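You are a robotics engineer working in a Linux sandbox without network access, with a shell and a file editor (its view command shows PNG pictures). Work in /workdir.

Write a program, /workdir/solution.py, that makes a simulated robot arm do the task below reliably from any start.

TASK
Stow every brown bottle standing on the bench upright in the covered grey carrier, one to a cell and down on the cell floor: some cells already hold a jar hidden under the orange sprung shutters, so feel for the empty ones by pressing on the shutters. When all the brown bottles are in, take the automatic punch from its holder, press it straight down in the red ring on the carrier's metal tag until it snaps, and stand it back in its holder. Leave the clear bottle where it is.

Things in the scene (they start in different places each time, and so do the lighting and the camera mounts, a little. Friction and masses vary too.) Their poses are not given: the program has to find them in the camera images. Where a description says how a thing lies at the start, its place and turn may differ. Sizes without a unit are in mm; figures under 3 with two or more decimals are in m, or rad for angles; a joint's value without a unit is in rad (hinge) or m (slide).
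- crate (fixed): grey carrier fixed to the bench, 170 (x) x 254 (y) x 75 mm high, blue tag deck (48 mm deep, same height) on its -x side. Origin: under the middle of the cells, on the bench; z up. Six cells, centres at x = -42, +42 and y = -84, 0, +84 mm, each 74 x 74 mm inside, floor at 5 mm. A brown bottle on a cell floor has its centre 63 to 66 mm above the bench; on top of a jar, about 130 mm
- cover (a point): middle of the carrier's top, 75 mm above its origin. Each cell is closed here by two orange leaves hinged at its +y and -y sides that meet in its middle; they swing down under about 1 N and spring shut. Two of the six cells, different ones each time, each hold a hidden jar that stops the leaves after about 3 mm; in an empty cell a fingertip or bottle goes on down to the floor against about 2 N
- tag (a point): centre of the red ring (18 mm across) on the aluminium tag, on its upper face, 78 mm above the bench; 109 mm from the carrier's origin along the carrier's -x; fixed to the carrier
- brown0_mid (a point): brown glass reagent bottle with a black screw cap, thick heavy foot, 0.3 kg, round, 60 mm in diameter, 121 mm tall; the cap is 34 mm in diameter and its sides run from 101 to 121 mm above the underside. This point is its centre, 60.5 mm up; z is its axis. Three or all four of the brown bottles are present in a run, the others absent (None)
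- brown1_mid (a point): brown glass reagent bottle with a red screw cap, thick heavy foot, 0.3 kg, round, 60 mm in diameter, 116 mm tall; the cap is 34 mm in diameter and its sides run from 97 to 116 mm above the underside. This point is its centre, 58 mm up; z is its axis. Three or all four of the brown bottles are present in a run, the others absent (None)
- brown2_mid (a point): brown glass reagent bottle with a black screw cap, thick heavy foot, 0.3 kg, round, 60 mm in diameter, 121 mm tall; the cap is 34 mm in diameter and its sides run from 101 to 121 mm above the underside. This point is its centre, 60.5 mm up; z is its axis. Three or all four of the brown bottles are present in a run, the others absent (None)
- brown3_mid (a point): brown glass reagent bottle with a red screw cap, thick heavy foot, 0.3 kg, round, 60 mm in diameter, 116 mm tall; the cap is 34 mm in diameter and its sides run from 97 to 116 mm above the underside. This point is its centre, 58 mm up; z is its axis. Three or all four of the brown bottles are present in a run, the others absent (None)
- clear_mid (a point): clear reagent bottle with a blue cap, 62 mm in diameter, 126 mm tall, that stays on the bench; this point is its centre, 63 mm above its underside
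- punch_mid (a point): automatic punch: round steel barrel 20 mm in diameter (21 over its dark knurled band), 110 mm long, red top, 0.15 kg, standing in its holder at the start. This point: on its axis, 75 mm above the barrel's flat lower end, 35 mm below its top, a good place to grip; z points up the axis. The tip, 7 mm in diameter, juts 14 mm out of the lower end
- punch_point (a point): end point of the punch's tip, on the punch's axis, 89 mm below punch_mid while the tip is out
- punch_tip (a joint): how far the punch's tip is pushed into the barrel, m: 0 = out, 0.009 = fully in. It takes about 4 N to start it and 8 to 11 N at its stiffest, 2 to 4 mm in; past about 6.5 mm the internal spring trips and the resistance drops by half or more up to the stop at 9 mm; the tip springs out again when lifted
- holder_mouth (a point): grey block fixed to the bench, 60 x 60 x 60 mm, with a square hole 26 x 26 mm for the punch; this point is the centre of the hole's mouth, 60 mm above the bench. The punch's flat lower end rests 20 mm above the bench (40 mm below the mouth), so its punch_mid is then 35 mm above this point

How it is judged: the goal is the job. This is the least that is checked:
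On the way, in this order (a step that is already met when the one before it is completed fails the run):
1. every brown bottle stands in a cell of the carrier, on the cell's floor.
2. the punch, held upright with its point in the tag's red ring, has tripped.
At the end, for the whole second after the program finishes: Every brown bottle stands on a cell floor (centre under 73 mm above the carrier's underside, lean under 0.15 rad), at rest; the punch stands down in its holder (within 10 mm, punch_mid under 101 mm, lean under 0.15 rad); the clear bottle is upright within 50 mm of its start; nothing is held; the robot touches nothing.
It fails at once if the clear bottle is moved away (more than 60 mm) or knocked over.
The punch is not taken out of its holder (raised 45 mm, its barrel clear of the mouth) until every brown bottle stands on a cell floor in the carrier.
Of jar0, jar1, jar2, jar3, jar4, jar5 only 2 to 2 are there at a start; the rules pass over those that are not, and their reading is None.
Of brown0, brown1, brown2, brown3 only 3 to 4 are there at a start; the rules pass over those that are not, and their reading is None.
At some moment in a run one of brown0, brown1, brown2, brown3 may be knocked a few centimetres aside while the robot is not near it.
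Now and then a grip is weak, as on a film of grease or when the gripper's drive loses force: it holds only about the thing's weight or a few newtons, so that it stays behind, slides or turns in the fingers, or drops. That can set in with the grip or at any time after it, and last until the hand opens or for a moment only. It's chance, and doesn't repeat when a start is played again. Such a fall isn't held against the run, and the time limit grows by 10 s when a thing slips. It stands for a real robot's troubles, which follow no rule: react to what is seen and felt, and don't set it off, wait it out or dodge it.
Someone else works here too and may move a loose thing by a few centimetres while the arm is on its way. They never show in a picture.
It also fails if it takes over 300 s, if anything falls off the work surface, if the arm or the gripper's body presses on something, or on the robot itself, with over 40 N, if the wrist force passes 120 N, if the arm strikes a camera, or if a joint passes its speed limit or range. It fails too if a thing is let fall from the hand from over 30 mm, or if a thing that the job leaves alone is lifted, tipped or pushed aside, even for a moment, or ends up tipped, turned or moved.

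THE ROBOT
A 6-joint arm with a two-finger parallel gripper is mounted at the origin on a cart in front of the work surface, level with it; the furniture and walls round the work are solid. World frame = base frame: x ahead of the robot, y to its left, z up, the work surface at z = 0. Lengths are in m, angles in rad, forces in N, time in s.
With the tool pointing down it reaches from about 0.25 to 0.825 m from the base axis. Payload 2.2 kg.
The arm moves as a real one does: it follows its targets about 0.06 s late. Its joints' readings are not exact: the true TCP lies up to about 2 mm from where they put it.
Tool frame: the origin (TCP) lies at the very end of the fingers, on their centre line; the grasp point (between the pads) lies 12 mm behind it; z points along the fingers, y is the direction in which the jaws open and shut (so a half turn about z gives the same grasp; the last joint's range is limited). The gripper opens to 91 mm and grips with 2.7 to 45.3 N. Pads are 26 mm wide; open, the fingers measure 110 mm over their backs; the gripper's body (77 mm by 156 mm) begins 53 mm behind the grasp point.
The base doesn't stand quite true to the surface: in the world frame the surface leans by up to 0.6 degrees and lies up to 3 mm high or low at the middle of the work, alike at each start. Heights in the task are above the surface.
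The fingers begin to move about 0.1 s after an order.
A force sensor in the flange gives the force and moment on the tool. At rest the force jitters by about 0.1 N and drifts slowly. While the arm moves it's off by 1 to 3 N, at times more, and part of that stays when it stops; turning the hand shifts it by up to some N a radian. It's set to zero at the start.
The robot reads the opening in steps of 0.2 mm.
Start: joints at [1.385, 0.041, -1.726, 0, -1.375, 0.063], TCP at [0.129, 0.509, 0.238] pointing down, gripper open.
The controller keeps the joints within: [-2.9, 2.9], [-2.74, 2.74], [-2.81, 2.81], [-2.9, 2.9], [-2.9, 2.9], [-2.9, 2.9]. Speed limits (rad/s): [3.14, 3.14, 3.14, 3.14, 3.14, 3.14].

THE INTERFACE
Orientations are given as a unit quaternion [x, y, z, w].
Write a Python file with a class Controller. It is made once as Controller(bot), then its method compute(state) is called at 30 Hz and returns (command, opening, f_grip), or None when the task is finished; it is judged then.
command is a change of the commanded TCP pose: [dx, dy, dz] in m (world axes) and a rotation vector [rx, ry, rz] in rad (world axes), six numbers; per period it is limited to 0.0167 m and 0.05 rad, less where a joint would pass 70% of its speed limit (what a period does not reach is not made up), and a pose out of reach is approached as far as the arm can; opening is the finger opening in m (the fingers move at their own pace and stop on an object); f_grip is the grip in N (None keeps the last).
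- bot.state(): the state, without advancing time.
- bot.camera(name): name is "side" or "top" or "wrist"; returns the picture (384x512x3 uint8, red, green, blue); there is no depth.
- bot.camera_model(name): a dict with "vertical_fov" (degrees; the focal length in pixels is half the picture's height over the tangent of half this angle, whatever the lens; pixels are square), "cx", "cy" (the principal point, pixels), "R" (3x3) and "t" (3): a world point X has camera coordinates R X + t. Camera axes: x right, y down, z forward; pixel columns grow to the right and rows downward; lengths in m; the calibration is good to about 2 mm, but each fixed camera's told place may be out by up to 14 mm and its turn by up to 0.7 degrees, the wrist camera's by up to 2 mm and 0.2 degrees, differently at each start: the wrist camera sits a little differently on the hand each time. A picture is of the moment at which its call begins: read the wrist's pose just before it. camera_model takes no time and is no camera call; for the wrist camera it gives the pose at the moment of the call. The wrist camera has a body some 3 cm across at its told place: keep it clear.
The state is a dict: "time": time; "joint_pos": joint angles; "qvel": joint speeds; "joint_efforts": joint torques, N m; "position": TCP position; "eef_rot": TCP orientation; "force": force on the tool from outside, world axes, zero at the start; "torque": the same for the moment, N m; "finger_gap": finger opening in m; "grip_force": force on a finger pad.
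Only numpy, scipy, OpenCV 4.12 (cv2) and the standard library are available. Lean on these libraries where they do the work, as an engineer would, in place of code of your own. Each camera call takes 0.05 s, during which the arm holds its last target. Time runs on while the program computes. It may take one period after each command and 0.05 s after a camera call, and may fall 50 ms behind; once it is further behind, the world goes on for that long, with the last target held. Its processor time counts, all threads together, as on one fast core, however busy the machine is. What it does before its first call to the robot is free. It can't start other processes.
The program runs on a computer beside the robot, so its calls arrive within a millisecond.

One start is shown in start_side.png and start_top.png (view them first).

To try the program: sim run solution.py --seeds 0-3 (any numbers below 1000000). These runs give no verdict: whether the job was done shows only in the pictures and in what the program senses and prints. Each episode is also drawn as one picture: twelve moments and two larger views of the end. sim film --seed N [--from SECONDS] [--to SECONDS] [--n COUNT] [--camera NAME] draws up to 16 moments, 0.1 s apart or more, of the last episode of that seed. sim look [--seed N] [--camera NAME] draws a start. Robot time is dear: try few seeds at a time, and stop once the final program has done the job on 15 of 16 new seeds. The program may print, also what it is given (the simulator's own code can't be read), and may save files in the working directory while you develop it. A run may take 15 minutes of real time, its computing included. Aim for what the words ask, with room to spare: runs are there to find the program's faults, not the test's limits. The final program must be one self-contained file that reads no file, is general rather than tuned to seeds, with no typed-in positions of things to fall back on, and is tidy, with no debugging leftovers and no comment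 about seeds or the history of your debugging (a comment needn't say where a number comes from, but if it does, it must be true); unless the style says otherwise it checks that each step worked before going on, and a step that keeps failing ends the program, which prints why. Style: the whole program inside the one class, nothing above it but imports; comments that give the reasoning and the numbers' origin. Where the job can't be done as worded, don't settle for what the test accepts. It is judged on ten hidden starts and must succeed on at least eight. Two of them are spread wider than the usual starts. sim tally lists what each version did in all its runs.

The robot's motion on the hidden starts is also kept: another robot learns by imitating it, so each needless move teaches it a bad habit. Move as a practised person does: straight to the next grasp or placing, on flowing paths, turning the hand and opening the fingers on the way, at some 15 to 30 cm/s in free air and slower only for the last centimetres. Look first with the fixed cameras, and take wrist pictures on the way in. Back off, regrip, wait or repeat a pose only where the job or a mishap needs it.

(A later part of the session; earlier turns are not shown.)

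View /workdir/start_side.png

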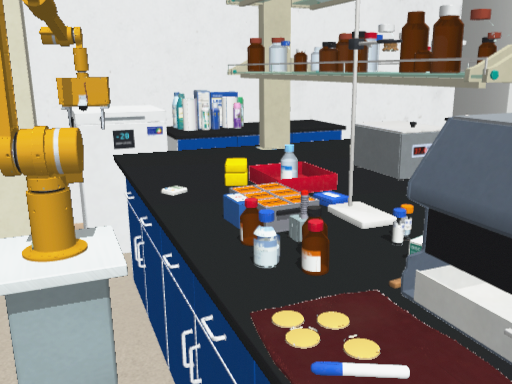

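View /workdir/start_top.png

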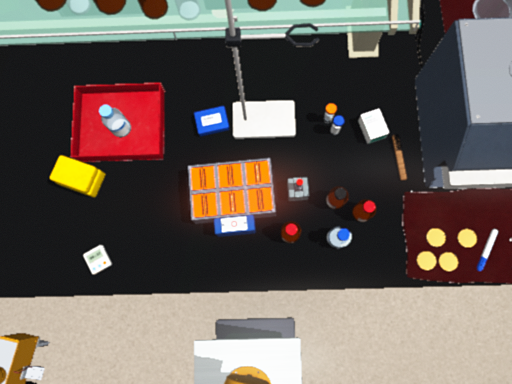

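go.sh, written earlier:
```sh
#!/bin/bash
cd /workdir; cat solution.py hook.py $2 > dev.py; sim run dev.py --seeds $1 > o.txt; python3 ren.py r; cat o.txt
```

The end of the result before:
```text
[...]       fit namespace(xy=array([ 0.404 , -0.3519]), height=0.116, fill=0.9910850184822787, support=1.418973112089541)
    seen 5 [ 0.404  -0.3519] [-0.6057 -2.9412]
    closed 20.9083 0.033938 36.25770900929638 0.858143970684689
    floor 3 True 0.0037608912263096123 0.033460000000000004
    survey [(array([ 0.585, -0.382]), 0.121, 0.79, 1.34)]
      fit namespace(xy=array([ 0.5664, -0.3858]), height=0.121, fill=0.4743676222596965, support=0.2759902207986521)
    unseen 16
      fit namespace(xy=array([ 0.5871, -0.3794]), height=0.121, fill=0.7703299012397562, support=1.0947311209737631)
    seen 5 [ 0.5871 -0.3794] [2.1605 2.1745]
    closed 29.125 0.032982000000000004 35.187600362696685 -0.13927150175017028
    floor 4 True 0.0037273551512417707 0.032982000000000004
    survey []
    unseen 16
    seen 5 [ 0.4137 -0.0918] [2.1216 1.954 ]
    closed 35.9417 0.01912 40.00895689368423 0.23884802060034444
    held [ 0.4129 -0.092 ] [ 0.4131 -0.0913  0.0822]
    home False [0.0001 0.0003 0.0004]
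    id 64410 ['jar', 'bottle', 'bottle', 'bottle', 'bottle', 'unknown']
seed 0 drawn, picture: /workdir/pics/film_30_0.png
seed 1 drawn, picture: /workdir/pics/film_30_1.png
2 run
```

```bash
cd /workdir; cat > lg.py <<'E'
import sys,pickle,numpy as np
np.set_printoptions(suppress=True,precision=1,linewidth=200)
log,pics=pickle.load(open(f'd/r{sys.argv[1]}.pkl','rb'))
a,b=float(sys.argv[2]),float(sys.argv[3]); k=int(sys.argv[4]) if len(sys.argv)>4 else 1
for l in [l for l in log if a<=l['time']<=b][::k]: print('%.2f'%l['time'],l['position']*1000,(l['position']-l['cmd'])*1000,'F',l['force'],'gap %.1f gf %.1f op %.0f'%(l['finger_gap']*1000,l['grip_force'],l['open']*1000))
E
python3 lg.py 0 4.2 6.2 2; echo; python3 lg.py 0 24.6 26.6 2; echo; python3 lg.py 1 7.2 9.0; echo;  python3 lg.py 1 38.3 40.3
```

View /workdir/pics/film_30_1.png

```text
4.20 [ 478.4 -130.5  129.2] [ 0.6 -1.   9.7] F [-1.1 -0.2  0.7] gap 61.9 gf 0.0 op 62
4.27 [ 478.  -130.4  118.6] [ 0.2 -0.9  8.4] F [-1.2 -0.6 -0. ] gap 61.9 gf 0.0 op 62
4.33 [ 477.7 -130.2  109.3] [-0.1 -0.7  5.8] F [-2.3  0.3 -0.7] gap 61.9 gf 0.0 op 62
4.40 [ 477.2 -129.9  102.6] [-0.6 -0.4  2.2] F [-2.4  0.4 -0.9] gap 61.9 gf 0.0 op 0
4.47 [ 477.1 -129.6  100. ] [-0.8 -0.1  0.1] F [-1.5  0.4 -0.8] gap 61.9 gf 0.0 op 0
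4.53 [ 477.3 -129.5   99.9] [-0.5  0.   0. ] F [-1.4  0.2  0. ] gap 60.7 gf 0.0 op 0
4.60 [ 477.3 -129.3   99.9] [-0.5  0.2  0. ] F [-1.4  0.2  0.2] gap 55.2 gf 0.0 op 0
4.67 [ 477.4 -129.2   99.9] [-0.4  0.3  0. ] F [-1.7 -0.2 -0.1] gap 48.3 gf 0.0 op 0
4.73 [ 477.4 -129.2   99.9] [-0.4  0.3  0. ] F [-1.6 -0.1  0.2] gap 40.9 gf 0.0 op 0
4.80 [ 477.4 -129.1   99.9] [-0.4  0.4  0. ] F [-2.6  0.   0.3] gap 33.7 gf 11.0 op 0
4.87 [ 477.4 -128.9   99.8] [-0.4  0.6 -0.2] F [-1.8 -0.2 -1.4] gap 32.7 gf 35.8 op 0
4.93 [ 477.4 -128.9   99.8] [-0.4  0.6 -1.7] F [-1.7 -0.  -1.6] gap 32.7 gf 35.8 op 0
5.00 [ 477.3 -128.9  100.5] [-0.6  0.5 -6.4] F [-0.7 -0.6  3.6] gap 32.5 gf 37.9 op 0
5.07 [ 474.5 -127.9  103.9] [ -4.2  -0.5 -12.9] F [-1.4 -1.  -5.6] gap 32.3 gf 35.6 op 0
5.13 [ 474.2 -124.8  113.5] [ -7.6  -4.3 -15.7] F [-4.1 -1.4 -4.9] gap 32.0 gf 35.6 op 0
5.20 [ 479.  -117.2  127.4] [ -8.6  -9.2 -14.9] F [-2.2 -2.  -2. ] gap 22.7 gf 0.0 op 0
5.27 [ 486.2 -104.1  141.9] [ -8.5 -12.  -13.4] F [-1.  -2.1 -0.2] gap 8.1 gf 0.0 op 0
5.33 [494.1 -87.6 155.5] [ -8.1 -12.2 -12.9] F [-1.9 -0.1 -0.9] gap 1.9 gf 0.0 op 0
5.40 [502.  -70.5 168.8] [ -7.8 -11.8 -12.1] F [-2.6  0.7 -2.3] gap 0.5 gf 0.0 op 0
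5.47 [510.  -53.6 182.6] [ -7.3 -11.5  -8.2] F [-2.6  0.1  0.5] gap 0.5 gf 0.0 op 0
5.53 [518.3 -36.9 193.3] [ -6.5 -11.4  -2.9] F [-1.5 -0.4  1.1] gap 0.5 gf 0.0 op 0
5.60 [526.3 -20.1 198.5] [ -6.1 -11.3   0.8] F [-2.1  0.4  1.2] gap 0.5 gf 0.0 op 0
5.67 [533.6  -3.5 199.4] [ -6.3 -11.3   1.5] F [-0.2 -0.   1.1] gap 0.5 gf 0.0 op 0
5.73 [540.6  13.1 198.6] [ -6.8 -11.4   0.8] F [-0.9 -0.8  1.5] gap 0.5 gf 0.0 op 0
5.80 [547.8  29.7 198.1] [ -7.1 -11.5   0.3] F [-1.5 -0.2 -0.2] gap 0.5 gf 0.0 op 0
5.87 [555.2  46.3 198. ] [ -7.2 -11.5   0.2] F [-1.2 -1.1  0.2] gap 0.5 gf 0.0 op 0
5.93 [562.8  62.9 198. ] [ -7.2 -11.6   0.2] F [-0.5  0.4  0.6] gap 0.5 gf 0.0 op 0
6.00 [570.3  79.5 198.1] [ -7.2 -11.6   0.3] F [-0.5  0.9  0.3] gap 0.5 gf 0.0 op 0
6.07 [577.8  96.1 198.1] [ -7.2 -11.6   0.3] F [-1.6  0.9  0.2] gap 0.5 gf 0.0 op 0
6.13 [585.3 112.7 198.2] [ -7.2 -11.7   0.4] F [-2.7 -0.6 -0.3] gap 0.5 gf 0.0 op 0
6.20 [592.9 129.3 198.2] [ -7.2 -11.7   0.4] F [-1.7 -0.3  0.2] gap 0.5 gf 0.0 op 0

24.62 [ 514.8 -288.8   99.2] [-0.8  0.3 -0.7] F [-1.6  0.4  0.5] gap 44.5 gf 0.0 op 0
24.68 [ 514.8 -288.8   99.2] [-0.8  0.3 -0.7] F [-1.8  0.3  0.6] gap 37.3 gf 0.0 op 0
24.75 [ 514.8 -288.7   99.1] [-0.8  0.4 -0.9] F [-1.8  0.4 -2. ] gap 33.2 gf 35.7 op 0
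24.82 [ 514.8 -288.7   99.1] [-0.8  0.4 -2.5] F [-2.1  0.3 -2.1] gap 33.2 gf 35.6 op 0
24.88 [ 514.7 -288.7   99.4] [-0.9  0.2 -7.4] F [-1.3  0.2 -3.7] gap 33.2 gf 35.5 op 0
24.95 [ 512.3 -287.5  103.2] [ -3.9  -0.7 -13.5] F [-2.2 -0.3 -5.6] gap 33.2 gf 35.6 op 0
25.02 [ 511.5 -284.3  113.2] [ -6.5  -5.  -15.8] F [-2.9 -1.9 -4.9] gap 33.2 gf 35.7 op 0
25.08 [ 515.1 -276.7  127.7] [ -6.3 -11.  -14.4] F [ 1.8 -0.4 -5.1] gap 32.5 gf 40.9 op 0
25.15 [ 519.4 -262.5  142.1] [ -6.3 -14.2 -12.9] F [-2.4 -1.6 -2.5] gap 31.8 gf 31.6 op 0
25.22 [ 524.1 -244.5  155.7] [ -6.  -14.3 -12.3] F [-0.8 -1.3  0.9] gap 20.1 gf 0.0 op 0
25.28 [ 529.2 -226.   169.4] [ -5.4 -13.9 -11.6] F [-1.6 -0.8  0.3] gap 6.5 gf 0.0 op 0
25.35 [ 534.  -207.6  182.7] [ -5.1 -13.6 -11.3] F [-3.4 -0.3 -0.1] gap 1.7 gf 0.0 op 0
25.42 [ 538.6 -189.3  195.7] [ -5.  -13.5 -11.3] F [-2.   1.2 -0.5] gap 0.5 gf 0.0 op 0
25.48 [ 543.1 -171.2  208.6] [ -4.9 -13.5 -11.3] F [-1.3  0.4 -0.2] gap 0.5 gf 0.0 op 0
25.55 [ 547.7 -153.1  221.6] [ -4.8 -13.5 -10.8] F [-1.1 -0.8 -1.1] gap 0.5 gf 0.0 op 0
25.62 [ 552.5 -135.1  233.8] [ -4.5 -13.6  -8.4] F [-1.4 -0.6  0.1] gap 0.5 gf 0.0 op 0
25.68 [ 557.5 -117.1  243.2] [ -4.  -13.7  -4.3] F [-3.8 -0.1  1. ] gap 0.5 gf 0.0 op 0
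25.75 [562.3 -99.1 248.3] [ -3.6 -13.7  -0.8] F [-2.6  0.2  1.7] gap 0.5 gf 0.0 op 0
25.82 [566.6 -80.9 250.9] [ -3.8 -13.7   1.8] F [-2.4 -0.5  0.1] gap 0.5 gf 0.0 op 0
25.88 [570.8 -62.8 251.7] [ -4.1 -13.7   2.5] F [-1.7 -0.1  0.2] gap 0.5 gf 0.0 op 0
25.95 [575.  -44.7 251.6] [ -4.3 -13.8   2.5] F [-1.1 -0.3  0.8] gap 0.5 gf 0.0 op 0
26.02 [579.5 -26.7 251.5] [ -4.3 -13.8   2.4] F [-2.4 -0.3  0.2] gap 0.5 gf 0.0 op 0
26.08 [583.9  -8.6 251.5] [ -4.3 -13.9   2.4] F [-2.5 -0.8  1.1] gap 0.5 gf 0.0 op 0
26.15 [588.5   9.5 251.5] [ -4.3 -13.9   2.4] F [-1.2 -1.  -0.7] gap 0.5 gf 0.0 op 0
26.22 [593.   27.6 251.6] [ -4.3 -13.9   2.4] F [-2.5  0.6 -1.3] gap 0.5 gf 0.0 op 0
26.28 [597.5  45.6 251.6] [ -4.2 -14.    3. ] F [-2.3  0.8 -0.2] gap 0.5 gf 0.0 op 0
26.35 [602.1  63.7 250.9] [ -4.  -14.    5.5] F [-1.  -1.2  0.1] gap 0.5 gf 0.0 op 0
26.42 [605.6  81.6 247.4] [ -5.1 -14.2   9.6] F [-1.2 -1.3  1.1] gap 0.5 gf 0.0 op 0
26.48 [609.8  99.6 239.2] [ -5.3 -14.3  12.9] F [-1.5  0.1  1.6] gap 0.5 gf 0.0 op 0
26.55 [614.3 117.6 227.1] [ -5.1 -13.7  13.7] F [-1.4  0.5 -0.4] gap 0.5 gf 0.0 op 0

7.21 [436.4 347.7 169.2] [0.7 2.2 2. ] F [-2.  -3.1 15.3] gap 32.3 gf 41.1 op 0
7.24 [436.4 347.7 169.2] [ 0.7  2.2 -0.9] F [-1.9 -2.8 15. ] gap 32.3 gf 41.1 op 0
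7.28 [436.2 347.5 169.3] [ 0.5  2.  -4.7] F [ 1.4 -1.3  7.4] gap 32.3 gf 40.7 op 0
7.31 [435.3 346.8 169.5] [-0.5  1.2 -9. ] F [ 1.8  1.2 -2.9] gap 32.3 gf 40.3 op 0
7.34 [433.9 345.6 170.7] [ -2.5  -0.1 -12.2] F [-0.   1.2 -4.2] gap 32.3 gf 40.4 op 0
7.38 [432.9 344.5 173.3] [ -5.1  -1.4 -13.4] F [-0.8 -0.2 -4.1] gap 32.3 gf 40.3 op 0
7.41 [433.5 344.4 177.3] [ -7.5  -2.2 -12.3] F [-1.6 -0.7 -3.4] gap 32.3 gf 40.3 op 0
7.44 [435.9 345.1 182.1] [-9.6 -2.4 -9.4] F [-2.   0.6 -3.8] gap 32.3 gf 40.3 op 0
7.47 [440.2 346.5 187.2] [-11.6  -2.2  -5.3] F [-0.9  0.4 -0.7] gap 32.3 gf 40.3 op 0
7.51 [446.  348.2 191. ] [-13.3  -1.9  -1.9] F [-1.1 -0.4 -0.6] gap 32.3 gf 40.3 op 0
7.54 [453.3 350.  193.3] [-14.6  -1.8   0.3] F [-1.6  0.8 -1.7] gap 32.3 gf 40.3 op 0
7.58 [461.5 351.8 194.3] [-15.4  -1.8   1.3] F [-0.8  0.6 -1.8] gap 32.3 gf 40.3 op 0
7.61 [470.4 353.5 194.4] [-15.5  -1.8   1.5] F [-0.3  1.  -3.6] gap 32.3 gf 40.3 op 0
7.64 [479.6 355.2 194. ] [-14.8  -1.8   1.5] F [-0.1  0.4 -2.1] gap 32.3 gf 40.3 op 0
7.67 [488.8 356.9 193.3] [-13.3  -1.6   1.8] F [ 1.4 -0.4 -2.5] gap 32.3 gf 40.3 op 0
7.71 [497.4 358.5 192.3] [-10.9  -1.2   2.5] F [ 1.9  1.  -2.1] gap 32.3 gf 40.3 op 0
7.74 [504.9 359.9 190.7] [-8.  -0.6  3.1] F [ 1.9  0.2 -0.4] gap 32.3 gf 40.2 op 0
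7.78 [510.7 360.9 188.7] [-5.1 -0.2  3.3] F [ 2.6  1.1 -1.5] gap 32.3 gf 40.2 op 0
7.81 [514.3 361.3 186.2] [-3.  -0.2  3. ] F [ 2.2  1.9 -1.8] gap 32.3 gf 40.2 op 0
7.84 [516.  361.1 183.6] [-1.9 -0.5  2.2] F [ 1.5  2.2 -2.6] gap 32.3 gf 40.2 op 0
7.88 [516.4 360.7 181.2] [-1.7 -0.9  1.5] F [ 1.   0.6 -4.1] gap 32.3 gf 40.2 op 0
7.91 [516.8 361.  179.9] [-1.3 -0.7  1.7] F [ 0.3 -0.1 -3.8] gap 32.3 gf 40.2 op 0
7.94 [517.7 361.7 179.6] [-0.4  0.1  2.8] F [ 1.2  0.5 -2.4] gap 32.3 gf 40.3 op 0
7.97 [518.5 362.3 179.6] [0.4 0.7 4.2] F [ 1.6  0.8 -2.3] gap 32.3 gf 40.3 op 0
8.01 [519.2 362.8 179.6] [1.1 1.2 5.5] F [ 1.   0.8 -2.3] gap 32.3 gf 40.3 op 0
8.04 [519.7 363.2 179.4] [1.6 1.6 6.5] F [ 0.8  0.6 -1.6] gap 32.3 gf 40.3 op 0
8.07 [520.  363.4 178.6] [1.9 1.8 7. ] F [ 0.6  1.5 -1.8] gap 32.3 gf 40.3 op 0
8.11 [519.9 363.4 177.2] [1.8 1.8 6.9] F [ 1.1  1.  -1.9] gap 32.3 gf 40.3 op 0
8.14 [519.7 363.2 175.5] [1.6 1.6 6.5] F [ 1.2  1.3 -1.8] gap 32.3 gf 40.3 op 0
8.18 [519.4 363.  173.6] [1.3 1.4 5.9] F [ 1.1  1.  -2.1] gap 32.3 gf 40.3 op 0
8.21 [519.2 362.8 171.7] [1.1 1.2 5.3] F [ 0.8  1.7 -3.3] gap 32.3 gf 40.3 op 0
8.24 [518.9 362.6 169.8] [0.8 1.  4.7] F [ 0.4  1.5 -2.6] gap 32.3 gf 40.3 op 0
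8.28 [518.9 362.6 168.2] [0.8 1.  4.4] F [ 0.   1.2 -0.2] gap 32.3 gf 40.3 op 0
8.31 [518.9 362.6 166.9] [0.8 1.  4.3] F [0.3 1.2 0.5] gap 32.3 gf 40.3 op 0
8.34 [518.9 362.6 165.6] [0.8 1.  4.4] F [1.1 0.4 0.6] gap 32.3 gf 40.3 op 0
8.38 [518.9 362.6 164.3] [0.8 1.  4.3] F [0.3 1.  1.7] gap 32.3 gf 40.4 op 0
8.41 [518.9 362.7 163. ] [0.8 1.  4.3] F [0.7 1.8 1.6] gap 32.3 gf 40.4 op 0
8.44 [518.9 362.7 161.6] [0.8 1.  4.3] F [0.2 1.9 0.7] gap 32.3 gf 40.4 op 0
8.47 [518.9 362.6 160.1] [0.8 1.  4.7] F [0.7 1.8 0.7] gap 32.3 gf 40.4 op 0
8.51 [518.9 362.6 158.4] [0.8 1.  5.8] F [0.6 1.5 1.2] gap 32.3 gf 40.4 op 0
8.54 [518.9 362.6 156. ] [0.8 1.  7.3] F [0.3 1.9 0.5] gap 32.3 gf 40.4 op 0
8.57 [519.  362.7 152.8] [0.9 1.1 8.4] F [1.2 1.2 0. ] gap 32.3 gf 40.3 op 0
8.61 [518.9 362.6 148.5] [0.8 1.  8.7] F [ 0.8  2.4 -0.8] gap 32.3 gf 40.3 op 0
8.64 [518.7 362.4 143.6] [0.6 0.8 8.3] F [ 0.2  1.2 -1.2] gap 32.3 gf 40.3 op 0
8.68 [518.5 362.  138.3] [0.4 0.4 7.5] F [ 0.5  0.6 -2.5] gap 32.3 gf 40.3 op 0
8.71 [518.1 361.6 133. ] [0.  0.  6.8] F [ 0.9  0.7 -2.4] gap 32.3 gf 40.3 op 0
8.74 [517.8 361.4 127.8] [-0.3 -0.2  6.2] F [ 1.2  0.6 -3. ] gap 32.3 gf 40.3 op 0
8.78 [517.7 361.3 122.9] [-0.4 -0.3  5.6] F [ 1.   1.1 -2.8] gap 32.3 gf 40.3 op 0
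8.81 [517.6 361.2 118.2] [-0.5 -0.4  4.8] F [ 1.2  0.7 -2.4] gap 32.3 gf 40.3 op 0
8.84 [517.5 361.2 114. ] [-0.6 -0.4  3.5] F [ 1.2  0.2 -2.3] gap 32.3 gf 40.3 op 0
8.88 [517.4 361.1 110.5] [-0.7 -0.5  2.2] F [ 0.6  0.8 -2.9] gap 32.3 gf 40.3 op 0
8.91 [517.4 361.  107.7] [-0.7 -0.6  1. ] F [-0.1  0.5 -3.8] gap 32.3 gf 40.3 op 0
8.94 [517.4 361.  105.8] [-0.7 -0.6  0.3] F [ 0.2  0.9 -3.6] gap 32.3 gf 40.3 op 0
8.97 [517.5 361.1 104.7] [-0.6 -0.5  0.2] F [ 0.1  1.1 -3.4] gap 32.3 gf 40.3 op 0

38.33 [387.9 251.1 160. ] [1.9 0.8 4. ] F [ 1.3  0.  -1.5] gap 19.1 gf 40.0 op 0
38.36 [388.1 251.4 159.7] [2.2 1.1 4.3] F [ 1.6  0.1 -1.1] gap 19.1 gf 40.0 op 0
38.39 [388.4 251.7 159.3] [2.4 1.5 4.6] F [ 1.4 -0.1 -1.3] gap 19.1 gf 40.0 op 0
38.42 [388.5 252.  158.8] [2.5 1.7 4.8] F [ 1.6  0.4 -1.1] gap 19.1 gf 40.0 op 0
38.46 [388.4 252.  158. ] [2.4 1.8 4.6] F [ 1.2  1.  -1.1] gap 19.1 gf 40.0 op 0
38.49 [388.1 251.9 157. ] [2.1 1.6 4.3] F [ 1.3  1.  -1.3] gap 19.1 gf 40.0 op 0
38.52 [387.7 251.7 156. ] [1.8 1.5 3.9] F [ 1.   1.  -0.9] gap 19.1 gf 40.0 op 0
38.56 [387.4 251.5 154.9] [1.4 1.3 3.4] F [ 1.4  1.6 -1.6] gap 19.1 gf 40.0 op 0
38.59 [387.1 251.4 153.9] [1.2 1.1 3.1] F [ 1.2  1.2 -1.6] gap 19.1 gf 40.0 op 0
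38.62 [387.  251.3 153.2] [1.1 1.1 3. ] F [1.4 1.  3.2] gap 19.1 gf 40.0 op 0
38.66 [387.1 251.4 152.6] [1.1 1.1 3.1] F [0.9 1.  3.3] gap 19.1 gf 40.0 op 0
38.69 [387.1 251.4 152.1] [1.1 1.2 3.3] F [1.  1.  3.5] gap 19.1 gf 40.0 op 0
38.73 [387.1 251.4 151.5] [1.1 1.2 3.3] F [0.6 0.9 4.2] gap 19.1 gf 40.0 op 0
38.76 [387.1 251.4 150.8] [1.1 1.2 3.3] F [1.1 0.8 4.8] gap 19.1 gf 40.0 op 0
38.79 [387.  251.4 150.1] [1.1 1.2 3.2] F [0.9 0.7 6. ] gap 19.1 gf 40.0 op 0
38.83 [387.1 251.4 149.5] [1.1 1.2 3.3] F [1.1 1.  7.1] gap 19.1 gf 40.0 op 0
38.86 [387.1 251.5 149. ] [1.1 1.2 3.4] F [0.4 0.6 7.8] gap 19.1 gf 40.0 op 0
38.89 [387.1 251.5 148.5] [1.2 1.2 3.6] F [0.2 0.5 7.5] gap 19.1 gf 40.0 op 0
38.92 [387.1 251.5 148. ] [1.2 1.3 3.6] F [0.4 0.5 7.5] gap 19.1 gf 40.0 op 0
38.96 [387.1 251.5 147.3] [1.2 1.3 3.6] F [0.7 0.7 7. ] gap 19.1 gf 40.0 op 0
38.99 [387.1 251.5 146.6] [1.2 1.2 3.6] F [0.7 0.4 6.5] gap 19.1 gf 40.0 op 0
39.02 [387.1 251.5 145.8] [1.1 1.2 3.4] F [0.5 1.  5.7] gap 19.1 gf 40.0 op 0
39.06 [387.1 251.5 145. ] [1.1 1.2 3.3] F [0.9 1.1 4.4] gap 19.1 gf 40.0 op 0
39.09 [387.  251.4 144.2] [1.1 1.2 3.1] F [0.6 1.6 8.9] gap 19.1 gf 40.0 op 0
39.12 [387.2 251.5 144. ] [1.2 1.3 3.6] F [ 0.   1.  14.4] gap 19.1 gf 40.0 op 0
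39.16 [387.3 251.6 143.9] [1.3 1.4 4.1] F [-1.   1.1 15.6] gap 19.1 gf 40.0 op 0
39.24 [387.5 251.8 143.8] [1.5 1.5 3.9] F [-1.6  0.7 16.9] gap 19.1 gf 40.0 op 0
39.27 [387.5 251.8 143.7] [1.5 1.5 3.5] F [-1.4  0.4 16.4] gap 19.1 gf 40.0 op 0
39.31 [387.5 251.8 143.7] [1.5 1.5 2.5] F [-1.3  0.6 16.5] gap 19.1 gf 40.0 op 0
39.34 [387.5 251.8 143.7] [1.5 1.5 0.7] F [-1.3  0.7 16.5] gap 19.1 gf 40.0 op 0
39.38 [387.5 251.8 143.8] [ 1.5  1.5 -2.2] F [-0.9  0.7 16.2] gap 19.1 gf 40.0 op 0
39.41 [387.  251.4 143.9] [ 1.1  1.1 -5.9] F [1.7 1.7 7.7] gap 19.1 gf 40.0 op 0
39.44 [385.7 250.5 144.4] [ -0.2   0.2 -10.1] F [0.7 2.6 0.2] gap 19.1 gf 40.0 op 0
39.48 [383.9 249.1 146.1] [ -2.   -1.2 -13.3] F [ 1.   2.1 -0.1] gap 19.1 gf 40.0 op 0
39.51 [382.9 248.3 149.7] [ -3.1  -1.8 -14.4] F [1.3 0.8 2.9] gap 19.1 gf 40.0 op 0
39.54 [382.7 248.2 154.6] [ -3.3  -1.3 -13.4] F [ 0.9  1.5 -1.3] gap 19.1 gf 40.0 op 0
39.58 [382.8 248.3 159.5] [ -3.3   0.4 -11.3] F [ 0.8  1.  -2.1] gap 19.1 gf 40.0 op 0
39.61 [383.1 248.3 164. ] [-3.3  3.3 -8.7] F [ 1.6  2.2 -1. ] gap 19.1 gf 40.0 op 0
39.64 [383.7 247.1 167.7] [-3.   6.8 -6. ] F [ 1.3  2.8 -0.5] gap 19.1 gf 40.0 op 0
39.67 [384.6 244.3 170.5] [-2.6 10.2 -3.6] F [-1.   2.3 -2.8] gap 19.1 gf 40.0 op 0
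39.71 [386.7 240.3 173.8] [-1.1 13.9 -0.4] F [ 0.   3.5 -0.6] gap 19.1 gf 40.0 op 0
39.74 [388.9 234.6 176.1] [ 0.4 16.8  2. ] F [ 1.   3.5 -0.3] gap 19.1 gf 40.0 op 0
39.77 [390.5 227.  177.4] [ 1.2 18.3  3.2] F [0.8 3.3 0.5] gap 19.1 gf 40.0 op 0
39.81 [391.4 218.1 177.8] [ 1.4 18.6  3.6] F [ 1.4  3.1 -0.5] gap 19.1 gf 40.0 op 0
39.84 [392.1 208.6 177.7] [ 1.4 18.3  3.6] F [-0.3  1.8 -1.4] gap 19.1 gf 40.0 op 0
39.88 [392.7 198.9 177.6] [ 1.3 17.9  3.4] F [ 0.   0.4 -1.8] gap 19.1 gf 40.0 op 0
39.91 [393.4 189.3 177.4] [ 1.2 17.5  3.3] F [ 1.6 -0.1 -2.3] gap 19.1 gf 40.0 op 0
39.94 [394.2 179.8 177.4] [ 1.3 17.2  3.2] F [ 1.  -0.1 -1.9] gap 19.1 gf 40.0 op 0
39.98 [395.  170.4 177.4] [ 1.3 17.   3.2] F [ 0.9 -0.3 -1.9] gap 19.1 gf 40.0 op 0
40.01 [395.8 161.  177.4] [ 1.4 16.9  3.2] F [ 0.4  0.7 -3.2] gap 19.1 gf 40.0 op 0
40.04 [396.6 151.7 177.4] [ 1.5 16.8  3.3] F [ 1.1 -0.9 -2.5] gap 19.1 gf 40.0 op 0
40.08 [397.4 142.3 177.5] [ 1.6 16.7  3.3] F [-0.3  0.5 -2.4] gap 19.1 gf 40.0 op 0
40.11 [398.3 133.  177.5] [ 1.7 16.6  3.3] F [-0.5  1.9 -2.7] gap 19.1 gf 40.0 op 0
40.14 [399.  123.7 177.5] [ 1.7 16.5  3.4] F [-0.2  2.7 -2. ] gap 19.1 gf 40.0 op 0
40.17 [399.8 114.4 177.5] [ 1.8 16.4  3.4] F [ 0.3  2.3 -2.1] gap 19.1 gf 40.0 op 0
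40.21 [400.6 105.1 177.5] [ 1.8 16.3  3.4] F [-0.4  2.7 -2.1] gap 19.1 gf 40.0 op 0
40.24 [401.4  95.7 177.5] [ 1.9 16.3  3.4] F [ 1.9  2.9 -0.8] gap 19.1 gf 40.0 op 0
40.27 [402.2  86.4 177.6] [ 1.9 16.2  3.4] F [ 1.7  1.7 -1.7] gap 19.1 gf 40.0 op 0
```

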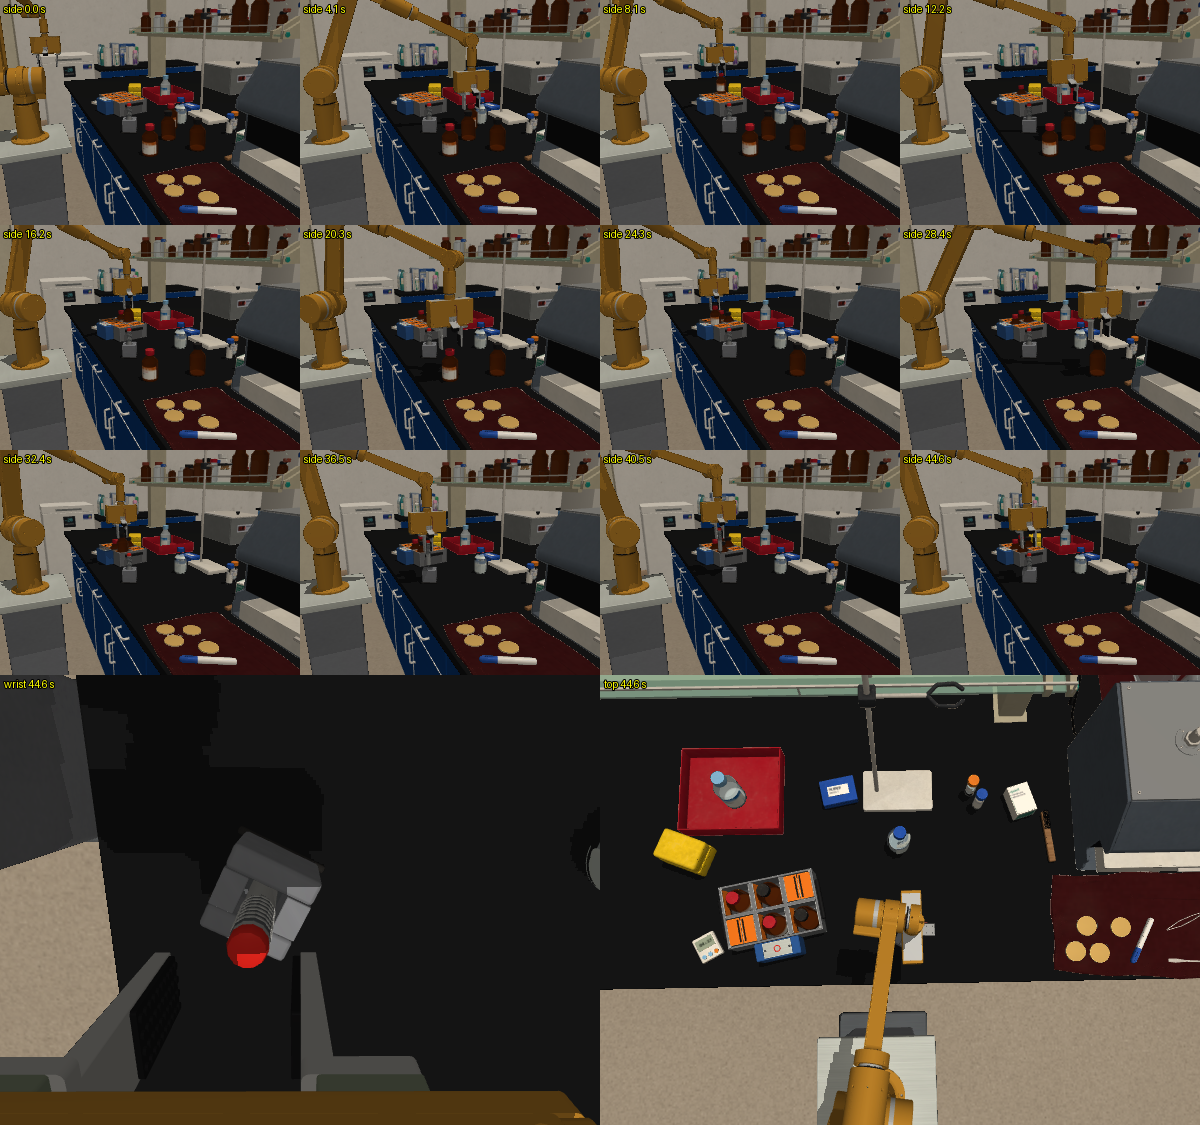

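```bash
cd /workdir; sim film --seed 0 --from 24.5 --to 25.6 --n 12 --camera wrist; python3 lg.py 0 11.3 12.2 2; echo; python3 lg.py 0 18.0 18.9 2; echo; python3 lg.py 0 31.4 32.3 2; echo; python3 lg.py 1 4.3 5.2 2; echo; python3 lg.py 1 13.0 13.9 2; echo;  python3 lg.py 1 6.8 7.22; sim tally
```

```text
picture: /workdir/pics/part_0_0.png
11.32 [ 475.9 -124.9   99.9] [-0.5  0.1  0. ] F [-2.  -0.2 -0.7] gap 37.3 gf 0.0 op 0
11.38 [ 476.  -124.9   99.9] [-0.4  0.1  0. ] F [-1.4 -0.4 -2.1] gap 32.7 gf 37.0 op 0
11.45 [ 475.9 -124.9   99.9] [-0.5  0.1 -0.5] F [-1.8  0.  -2.3] gap 32.5 gf 37.0 op 0
11.52 [ 475.9 -124.8   99.9] [-0.5  0.2 -3.8] F [-1.8 -0.3 -1.9] gap 32.5 gf 37.1 op 0
11.58 [ 474.7 -124.3  101.3] [ -2.1   0.1 -10.1] F [-0.6 -0.1 -4.5] gap 32.5 gf 36.9 op 0
11.65 [ 472.1 -122.5  107.7] [ -7.4  -1.8 -15.2] F [-2.9 -0.7 -4.1] gap 32.5 gf 37.0 op 0
11.72 [ 475.5 -118.   120. ] [-10.3  -6.1 -15.8] F [-2.7 -2.2 -3.5] gap 32.5 gf 37.0 op 0
11.78 [ 483.7 -108.6  134.2] [-11.7  -9.9 -14.6] F [-1.6 -2.2 -3.1] gap 32.5 gf 37.0 op 0
11.85 [494.5 -95.  149.4] [-11.6 -11.1 -12.6] F [-2.6 -1.4 -2.4] gap 32.5 gf 36.9 op 0
11.92 [506.3 -79.8 164.3] [-10.7 -10.8 -10.7] F [-0.1 -0.1 -2. ] gap 32.5 gf 36.9 op 0
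11.98 [517.6 -64.5 177.7] [-10.2 -10.5  -8.8] F [-1.3 -0.6 -2.6] gap 32.5 gf 37.0 op 0
12.05 [528.9 -49.4 188.8] [ -9.8 -10.3  -5.3] F [-2.   0.4 -3.5] gap 32.5 gf 37.0 op 0
12.12 [540.2 -34.4 196.1] [ -9.3 -10.2  -1.3] F [-1.2 -0.4 -1.8] gap 32.5 gf 37.0 op 0
12.18 [551.1 -19.5 198.6] [ -9.1 -10.2   0.7] F [-1.2  0.1 -2.3] gap 32.5 gf 37.0 op 0

18.00 [ 635.6 -200.1   94.1] [-0.7  0.4 -0.8] F [-1.7  0.9  0.3] gap 44.5 gf 0.0 op 0
18.07 [ 635.6 -200.    94.1] [-0.6  0.5 -0.8] F [-1.6  0.9  0.4] gap 37.3 gf 0.0 op 0
18.13 [ 635.6 -199.9   94. ] [-0.7  0.5 -1. ] F [-1.5  0.5 -2.1] gap 33.5 gf 34.7 op 0
18.20 [ 635.6 -199.9   94. ] [-0.6  0.6 -2.5] F [-1.5  0.5 -2.3] gap 33.5 gf 34.8 op 0
18.27 [ 635.6 -199.8   94.1] [-0.7  0.6 -7.7] F [-1.2  0.4 -4.4] gap 33.5 gf 34.7 op 0
18.33 [ 633.2 -199.2   97.5] [ -3.1   1.1 -14.1] F [-1.4 -0.4 -4.9] gap 33.5 gf 34.7 op 0
18.40 [ 631.8 -198.5  107.4] [ -5.   -0.3 -16.6] F [-2.2  0.2 -4.7] gap 33.5 gf 34.8 op 0
18.47 [ 633.8 -196.1  122.1] [ -4.6  -5.4 -14.9] F [-1.5 -1.2 -4.2] gap 33.5 gf 34.7 op 0
18.53 [ 636.6 -188.2  136.8] [ -4.6 -11.2 -13.1] F [-2.4 -1.6 -1.9] gap 33.5 gf 34.7 op 0
18.60 [ 640.  -173.7  150.4] [ -4.9 -14.2 -12.5] F [-3.3 -0.1 -3.6] gap 33.5 gf 34.7 op 0
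18.67 [ 643.8 -155.3  163.3] [ -4.9 -14.1 -12. ] F [-1.9 -0.6 -4.4] gap 33.5 gf 34.8 op 0
18.73 [ 648.1 -136.3  175.5] [ -4.5 -13.3  -9.5] F [-1.9  0.5 -2.4] gap 33.5 gf 34.8 op 0
18.80 [ 652.6 -117.7  185.1] [ -3.9 -12.9  -5.3] F [-2.   1.2 -1.4] gap 33.5 gf 34.8 op 0
18.87 [656.8 -99.3 190. ] [ -3.4 -12.7  -1.9] F [-1.7  0.9 -3.3] gap 33.5 gf 34.7 op 0

31.40 [ 530.2 -253.    99.6] [-0.2  0.2 -0.2] F [-1.4  0.3  0.1] gap 40.9 gf 0.0 op 0
31.47 [ 530.1 -253.    99.6] [-0.3  0.2 -0.2] F [-2.6  0.5  0.2] gap 33.7 gf 13.3 op 0
31.53 [ 530.1 -253.    99.6] [-0.3  0.2 -0.4] F [-1.8  0.2 -0.7] gap 32.7 gf 36.0 op 0
31.60 [ 530.1 -253.    99.6] [-0.3  0.2 -1.9] F [-1.8  0.1 -1. ] gap 32.7 gf 35.9 op 0
31.67 [ 530.1 -253.   100. ] [-0.3  0.2 -6.8] F [-0.4  0.2 -4.2] gap 32.7 gf 35.7 op 0
31.73 [ 527.5 -251.9  103.6] [ -2.9   1.3 -13.1] F [-1.4  0.7 -3.9] gap 32.7 gf 35.7 op 0
31.80 [ 525.2 -250.9  112.9] [ -5.2   2.1 -16.3] F [-1.9  0.4 -4.5] gap 32.7 gf 35.7 op 0
31.87 [ 526.2 -251.1  126.8] [ -4.7  -0.2 -15.4] F [-2.2  0.4 -4. ] gap 32.7 gf 35.7 op 0
31.93 [ 527.8 -248.7  141.1] [ -4.9  -5.3 -14.1] F [-2.5 -1.9 -3.9] gap 32.7 gf 35.7 op 0
32.00 [ 530.1 -240.5  154.5] [ -5.8 -10.7 -13.7] F [-2.3 -1.3 -3.4] gap 32.7 gf 35.7 op 0
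32.07 [ 533.5 -226.   167.5] [ -6.5 -13.6 -13.7] F [-2.  -0.3 -3.3] gap 32.7 gf 35.7 op 0
32.13 [ 537.8 -208.   180.5] [ -6.5 -13.7 -13.8] F [-2.4  0.5 -2.5] gap 32.7 gf 35.7 op 0
32.20 [ 542.2 -189.3  193.6] [ -6.3 -13.1 -13.7] F [-1.9  0.3 -3.8] gap 32.7 gf 35.8 op 0
32.27 [ 546.7 -170.9  206.6] [ -6.  -12.8 -13.7] F [-1.  -0.4 -3.6] gap 32.7 gf 35.8 op 0

4.31 [ 603.9 -123.8   95.1] [-0.2 -0.  -0.2] F [ 0.8  1.2 -0.3] gap 44.5 gf 0.0 op 0
4.38 [ 603.9 -123.8   95.1] [-0.2 -0.  -0.2] F [ 0.7  1.5 -0.2] gap 37.3 gf 0.0 op 0
4.44 [ 603.8 -123.9   95. ] [-0.3 -0.1 -0.3] F [ 0.3  0.4 -2.3] gap 32.7 gf 34.8 op 0
4.51 [ 603.9 -123.8   95. ] [-0.3 -0.  -0.8] F [ 0.6  0.9 -2.6] gap 32.7 gf 34.7 op 0
4.58 [ 603.9 -123.8   95. ] [-0.3  0.  -4. ] F [ 1.   1.1 -2.8] gap 32.7 gf 34.7 op 0
4.64 [ 603.3 -123.6   97.1] [-0.6 -0.5 -9.6] F [ 1.8  0.5 -4.3] gap 32.3 gf 40.4 op 0
4.71 [ 599.3 -122.   103. ] [ -3.1  -3.2 -15.2] F [ 1.5 -1.2 -5.5] gap 32.3 gf 40.3 op 0
4.78 [ 596.8 -116.8  114.9] [ -1.8  -8.2 -16.2] F [ 0.9 -0.8 -3.9] gap 32.3 gf 40.3 op 0
4.84 [ 596.4 -106.1  131.8] [  3.2 -12.8 -12.4] F [ 2.  -0.4 -3.1] gap 32.3 gf 40.3 op 0
4.91 [594.2 -90.2 148.9] [  7.2 -14.2  -8.3] F [ 1.4 -0.4 -3. ] gap 32.3 gf 40.3 op 0
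4.97 [588.3 -72.1 163.2] [  7.6 -13.5  -6.9] F [ 0.5  0.2 -1.9] gap 32.3 gf 40.3 op 0
5.04 [581.8 -54.  176. ] [  7.3 -12.8  -5.5] F [-0.2  1.4 -2.5] gap 32.3 gf 40.3 op 0
5.11 [575.8 -36.3 187.2] [  7.5 -12.4  -2.1] F [ 0.9  1.  -1.8] gap 32.3 gf 40.3 op 0
5.17 [570.  -18.7 194.5] [  8.  -12.2   2. ] F [ 0.6 -0.2 -1.7] gap 32.3 gf 40.3 op 0

13.03 [ 531.7 -241.   100.1] [-0.2  0.2 -0.2] F [0.5 1.  0.3] gap 40.9 gf 0.0 op 0
13.09 [ 531.7 -241.   100.1] [-0.2  0.3 -0.2] F [ 1.5  1.1 -1.1] gap 33.7 gf 23.1 op 0
13.16 [ 531.6 -241.   100. ] [-0.2  0.3 -0.4] F [ 0.3  0.6 -1.8] gap 33.0 gf 35.1 op 0
13.22 [ 531.6 -241.   100. ] [-0.2  0.3 -1.9] F [ 0.4  0.6 -2. ] gap 33.0 gf 35.1 op 0
13.29 [ 531.6 -241.   100.5] [-0.2  0.2 -6.9] F [ 1.6  0.8 -3.9] gap 33.0 gf 35.0 op 0
13.36 [ 529.1 -239.7  104.2] [ -2.8  -0.8 -12.9] F [ 1.4  0.  -4.3] gap 33.0 gf 34.9 op 0
13.43 [ 526.9 -235.9  113.5] [ -5.   -4.6 -16.1] F [ 0.6 -0.7 -5.2] gap 33.0 gf 34.9 op 0
13.49 [ 527.9 -227.7  127.4] [ -4.1 -10.4 -15.2] F [-0.5 -1.7 -3.1] gap 33.0 gf 35.0 op 0
13.56 [ 529.9 -213.4  142.9] [ -2.2 -13.9 -12.8] F [ 0.4 -1.1 -2.2] gap 33.0 gf 35.0 op 0
13.62 [ 532.7 -195.6  159. ] [  0.5 -14.8  -9.7] F [ 1.7  0.1 -2.9] gap 33.0 gf 35.0 op 0
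13.69 [ 534.4 -176.7  174.1] [  2.2 -14.4  -7.2] F [ 1.5  0.1 -3.8] gap 33.0 gf 35.0 op 0
13.76 [ 535.2 -157.6  187. ] [  2.9 -13.9  -4.1] F [ 1.9  0.7 -2.1] gap 33.0 gf 35.0 op 0
13.82 [ 535.5 -138.7  196.3] [  3.1 -13.6  -0.1] F [ 1.9  0.7 -3.6] gap 33.0 gf 35.0 op 0
13.89 [ 535.9 -120.   201. ] [  3.4 -13.5   3. ] F [ 0.7 -0.7 -2.4] gap 33.0 gf 35.0 op 0

6.81 [436.  347.8 179.8] [0.3 2.2 5.6] F [ 1.   1.4 -3.1] gap 32.3 gf 40.3 op 0
6.84 [436.5 348.2 179.1] [0.8 2.7 6.2] F [ 0.7  1.5 -3.3] gap 32.3 gf 40.3 op 0
6.88 [436.9 348.6 178.1] [1.2 3.1 6.6] F [ 1.4  1.5 -2.3] gap 32.3 gf 40.3 op 0
6.91 [436.9 348.7 176.8] [1.3 3.1 6.5] F [ 0.7  1.1 -2.7] gap 32.3 gf 40.3 op 0
6.94 [436.8 348.5 175.1] [1.1 3.  6.1] F [ 1.2  1.6 -2.2] gap 32.3 gf 40.3 op 0
6.97 [436.5 348.2 173.3] [0.8 2.7 5.6] F [ 0.8  1.5 -2.2] gap 32.3 gf 40.3 op 0
7.01 [436.2 348.  171.4] [0.5 2.4 5. ] F [ 0.9  0.7 -2.5] gap 32.3 gf 40.3 op 0
7.04 [436.  347.7 169.7] [0.3 2.2 4.5] F [1.1 1.1 1.2] gap 32.3 gf 40.5 op 0
7.08 [436.  347.5 169.3] [0.3 2.  5.5] F [-1.1 -3.1 16.8] gap 32.3 gf 41.0 op 0
7.11 [436.2 347.7 169.2] [0.6 2.1 5.3] F [-1.7 -2.4 15.5] gap 32.3 gf 41.1 op 0
7.14 [436.4 347.8 169.2] [0.7 2.2 4.9] F [-1.8 -2.9 15.5] gap 32.3 gf 41.1 op 0
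7.17 [436.4 347.7 169.2] [0.7 2.2 3.9] F [-1.9 -2.8 15.2] gap 32.3 gf 41.1 op 0
7.21 [436.4 347.7 169.2] [0.7 2.2 2. ] F [-2.  -3.1 15.3] gap 32.3 gf 41.1 op 0
version 1, probe0.py: 12 runs, on seeds 0-11; peak wrist force 0 N, highest fall 0 mm, largest shift of a thing to be left alone 0 mm
version 2, probe0.py: 12 runs, on seeds 0-11; peak wrist force 0 N, highest fall 0 mm, largest shift of a thing to be left alone 0 mm
version 3, probe1.py: 2 runs, on seeds 0,10; peak wrist force 2 N, highest fall 0 mm, largest shift of a thing to be left alone 0 mm
version 4, dev.py: 2 runs, on seeds 0-1; peak wrist force 3 N, highest fall 0 mm, largest shift of a thing to be left alone 0 mm
version 5, dev.py: 2 runs, on seeds 0-1; peak wrist force 36 N, highest fall 15 mm, largest shift of a thing to be left alone 0 mm
The program as it stands hasn't run.
```

View /workdir/pics/part_0_0.png

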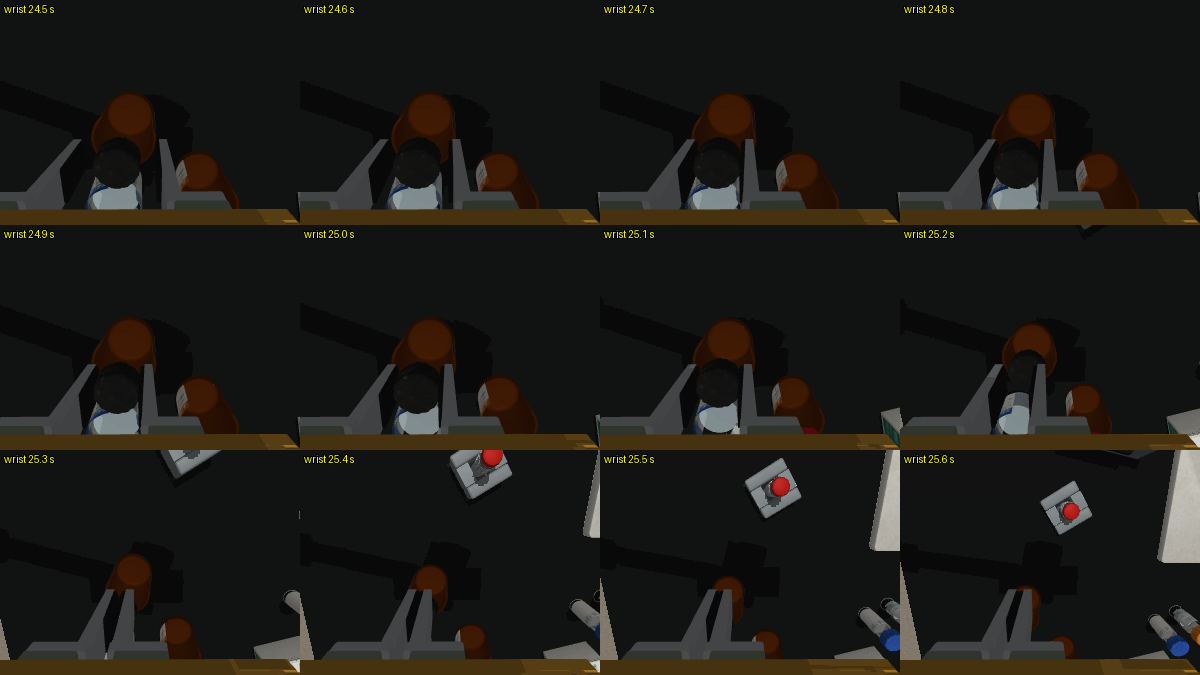

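```bash
cd /workdir; ./go.sh 0 | grep -v -e fit -e seen -e survey | cut -c1-260
```

```text
seed 0: ran (41.08 s, 0.17 s of it while the program computed)
  peaks (forces smoothed over 0.04 s; joint_speed as a share of its limit): {'wrist_N': 22.06, 'joint_speed': 0.22}
  printed:
    carrier [ 0.6662  0.1457 -0.0011 -0.2171] [-0.0109 -0.002 ]
    closed 4.8333 0.032743 35.86970158528075 0.16731746717534174
    floor 0 True 0.004187525971219033 0.032743
    closed 11.4833 0.033699 30.216052625391967 -0.4278259863872515
    floor 1 True 0.004150117482901006 0.033221
    closed 18.6333 0.033699 32.456898391392315 0.17847512226656767
    floor 2 True 0.0037207856847433357 0.033221
    closed 25.8167 0.034177 35.75337413260627 0.49093898438419414
    jar 3 0.07621607984697858
    floor 4 True 0.00884101987175362 0.032026
    closed 33.1667 0.019359 39.87681855680421 0.5497138676940959
    held [ 0.6043 -0.0735] [ 0.6022 -0.0731  0.0813]
    home False [0.0002 0.0005 0.0005]
    id 12001 ['bottle', 'bottle', 'bottle', 'jar', 'bottle', 'unknown']
seed 0 drawn, picture: /workdir/pics/film_31_0.png
1 run
```

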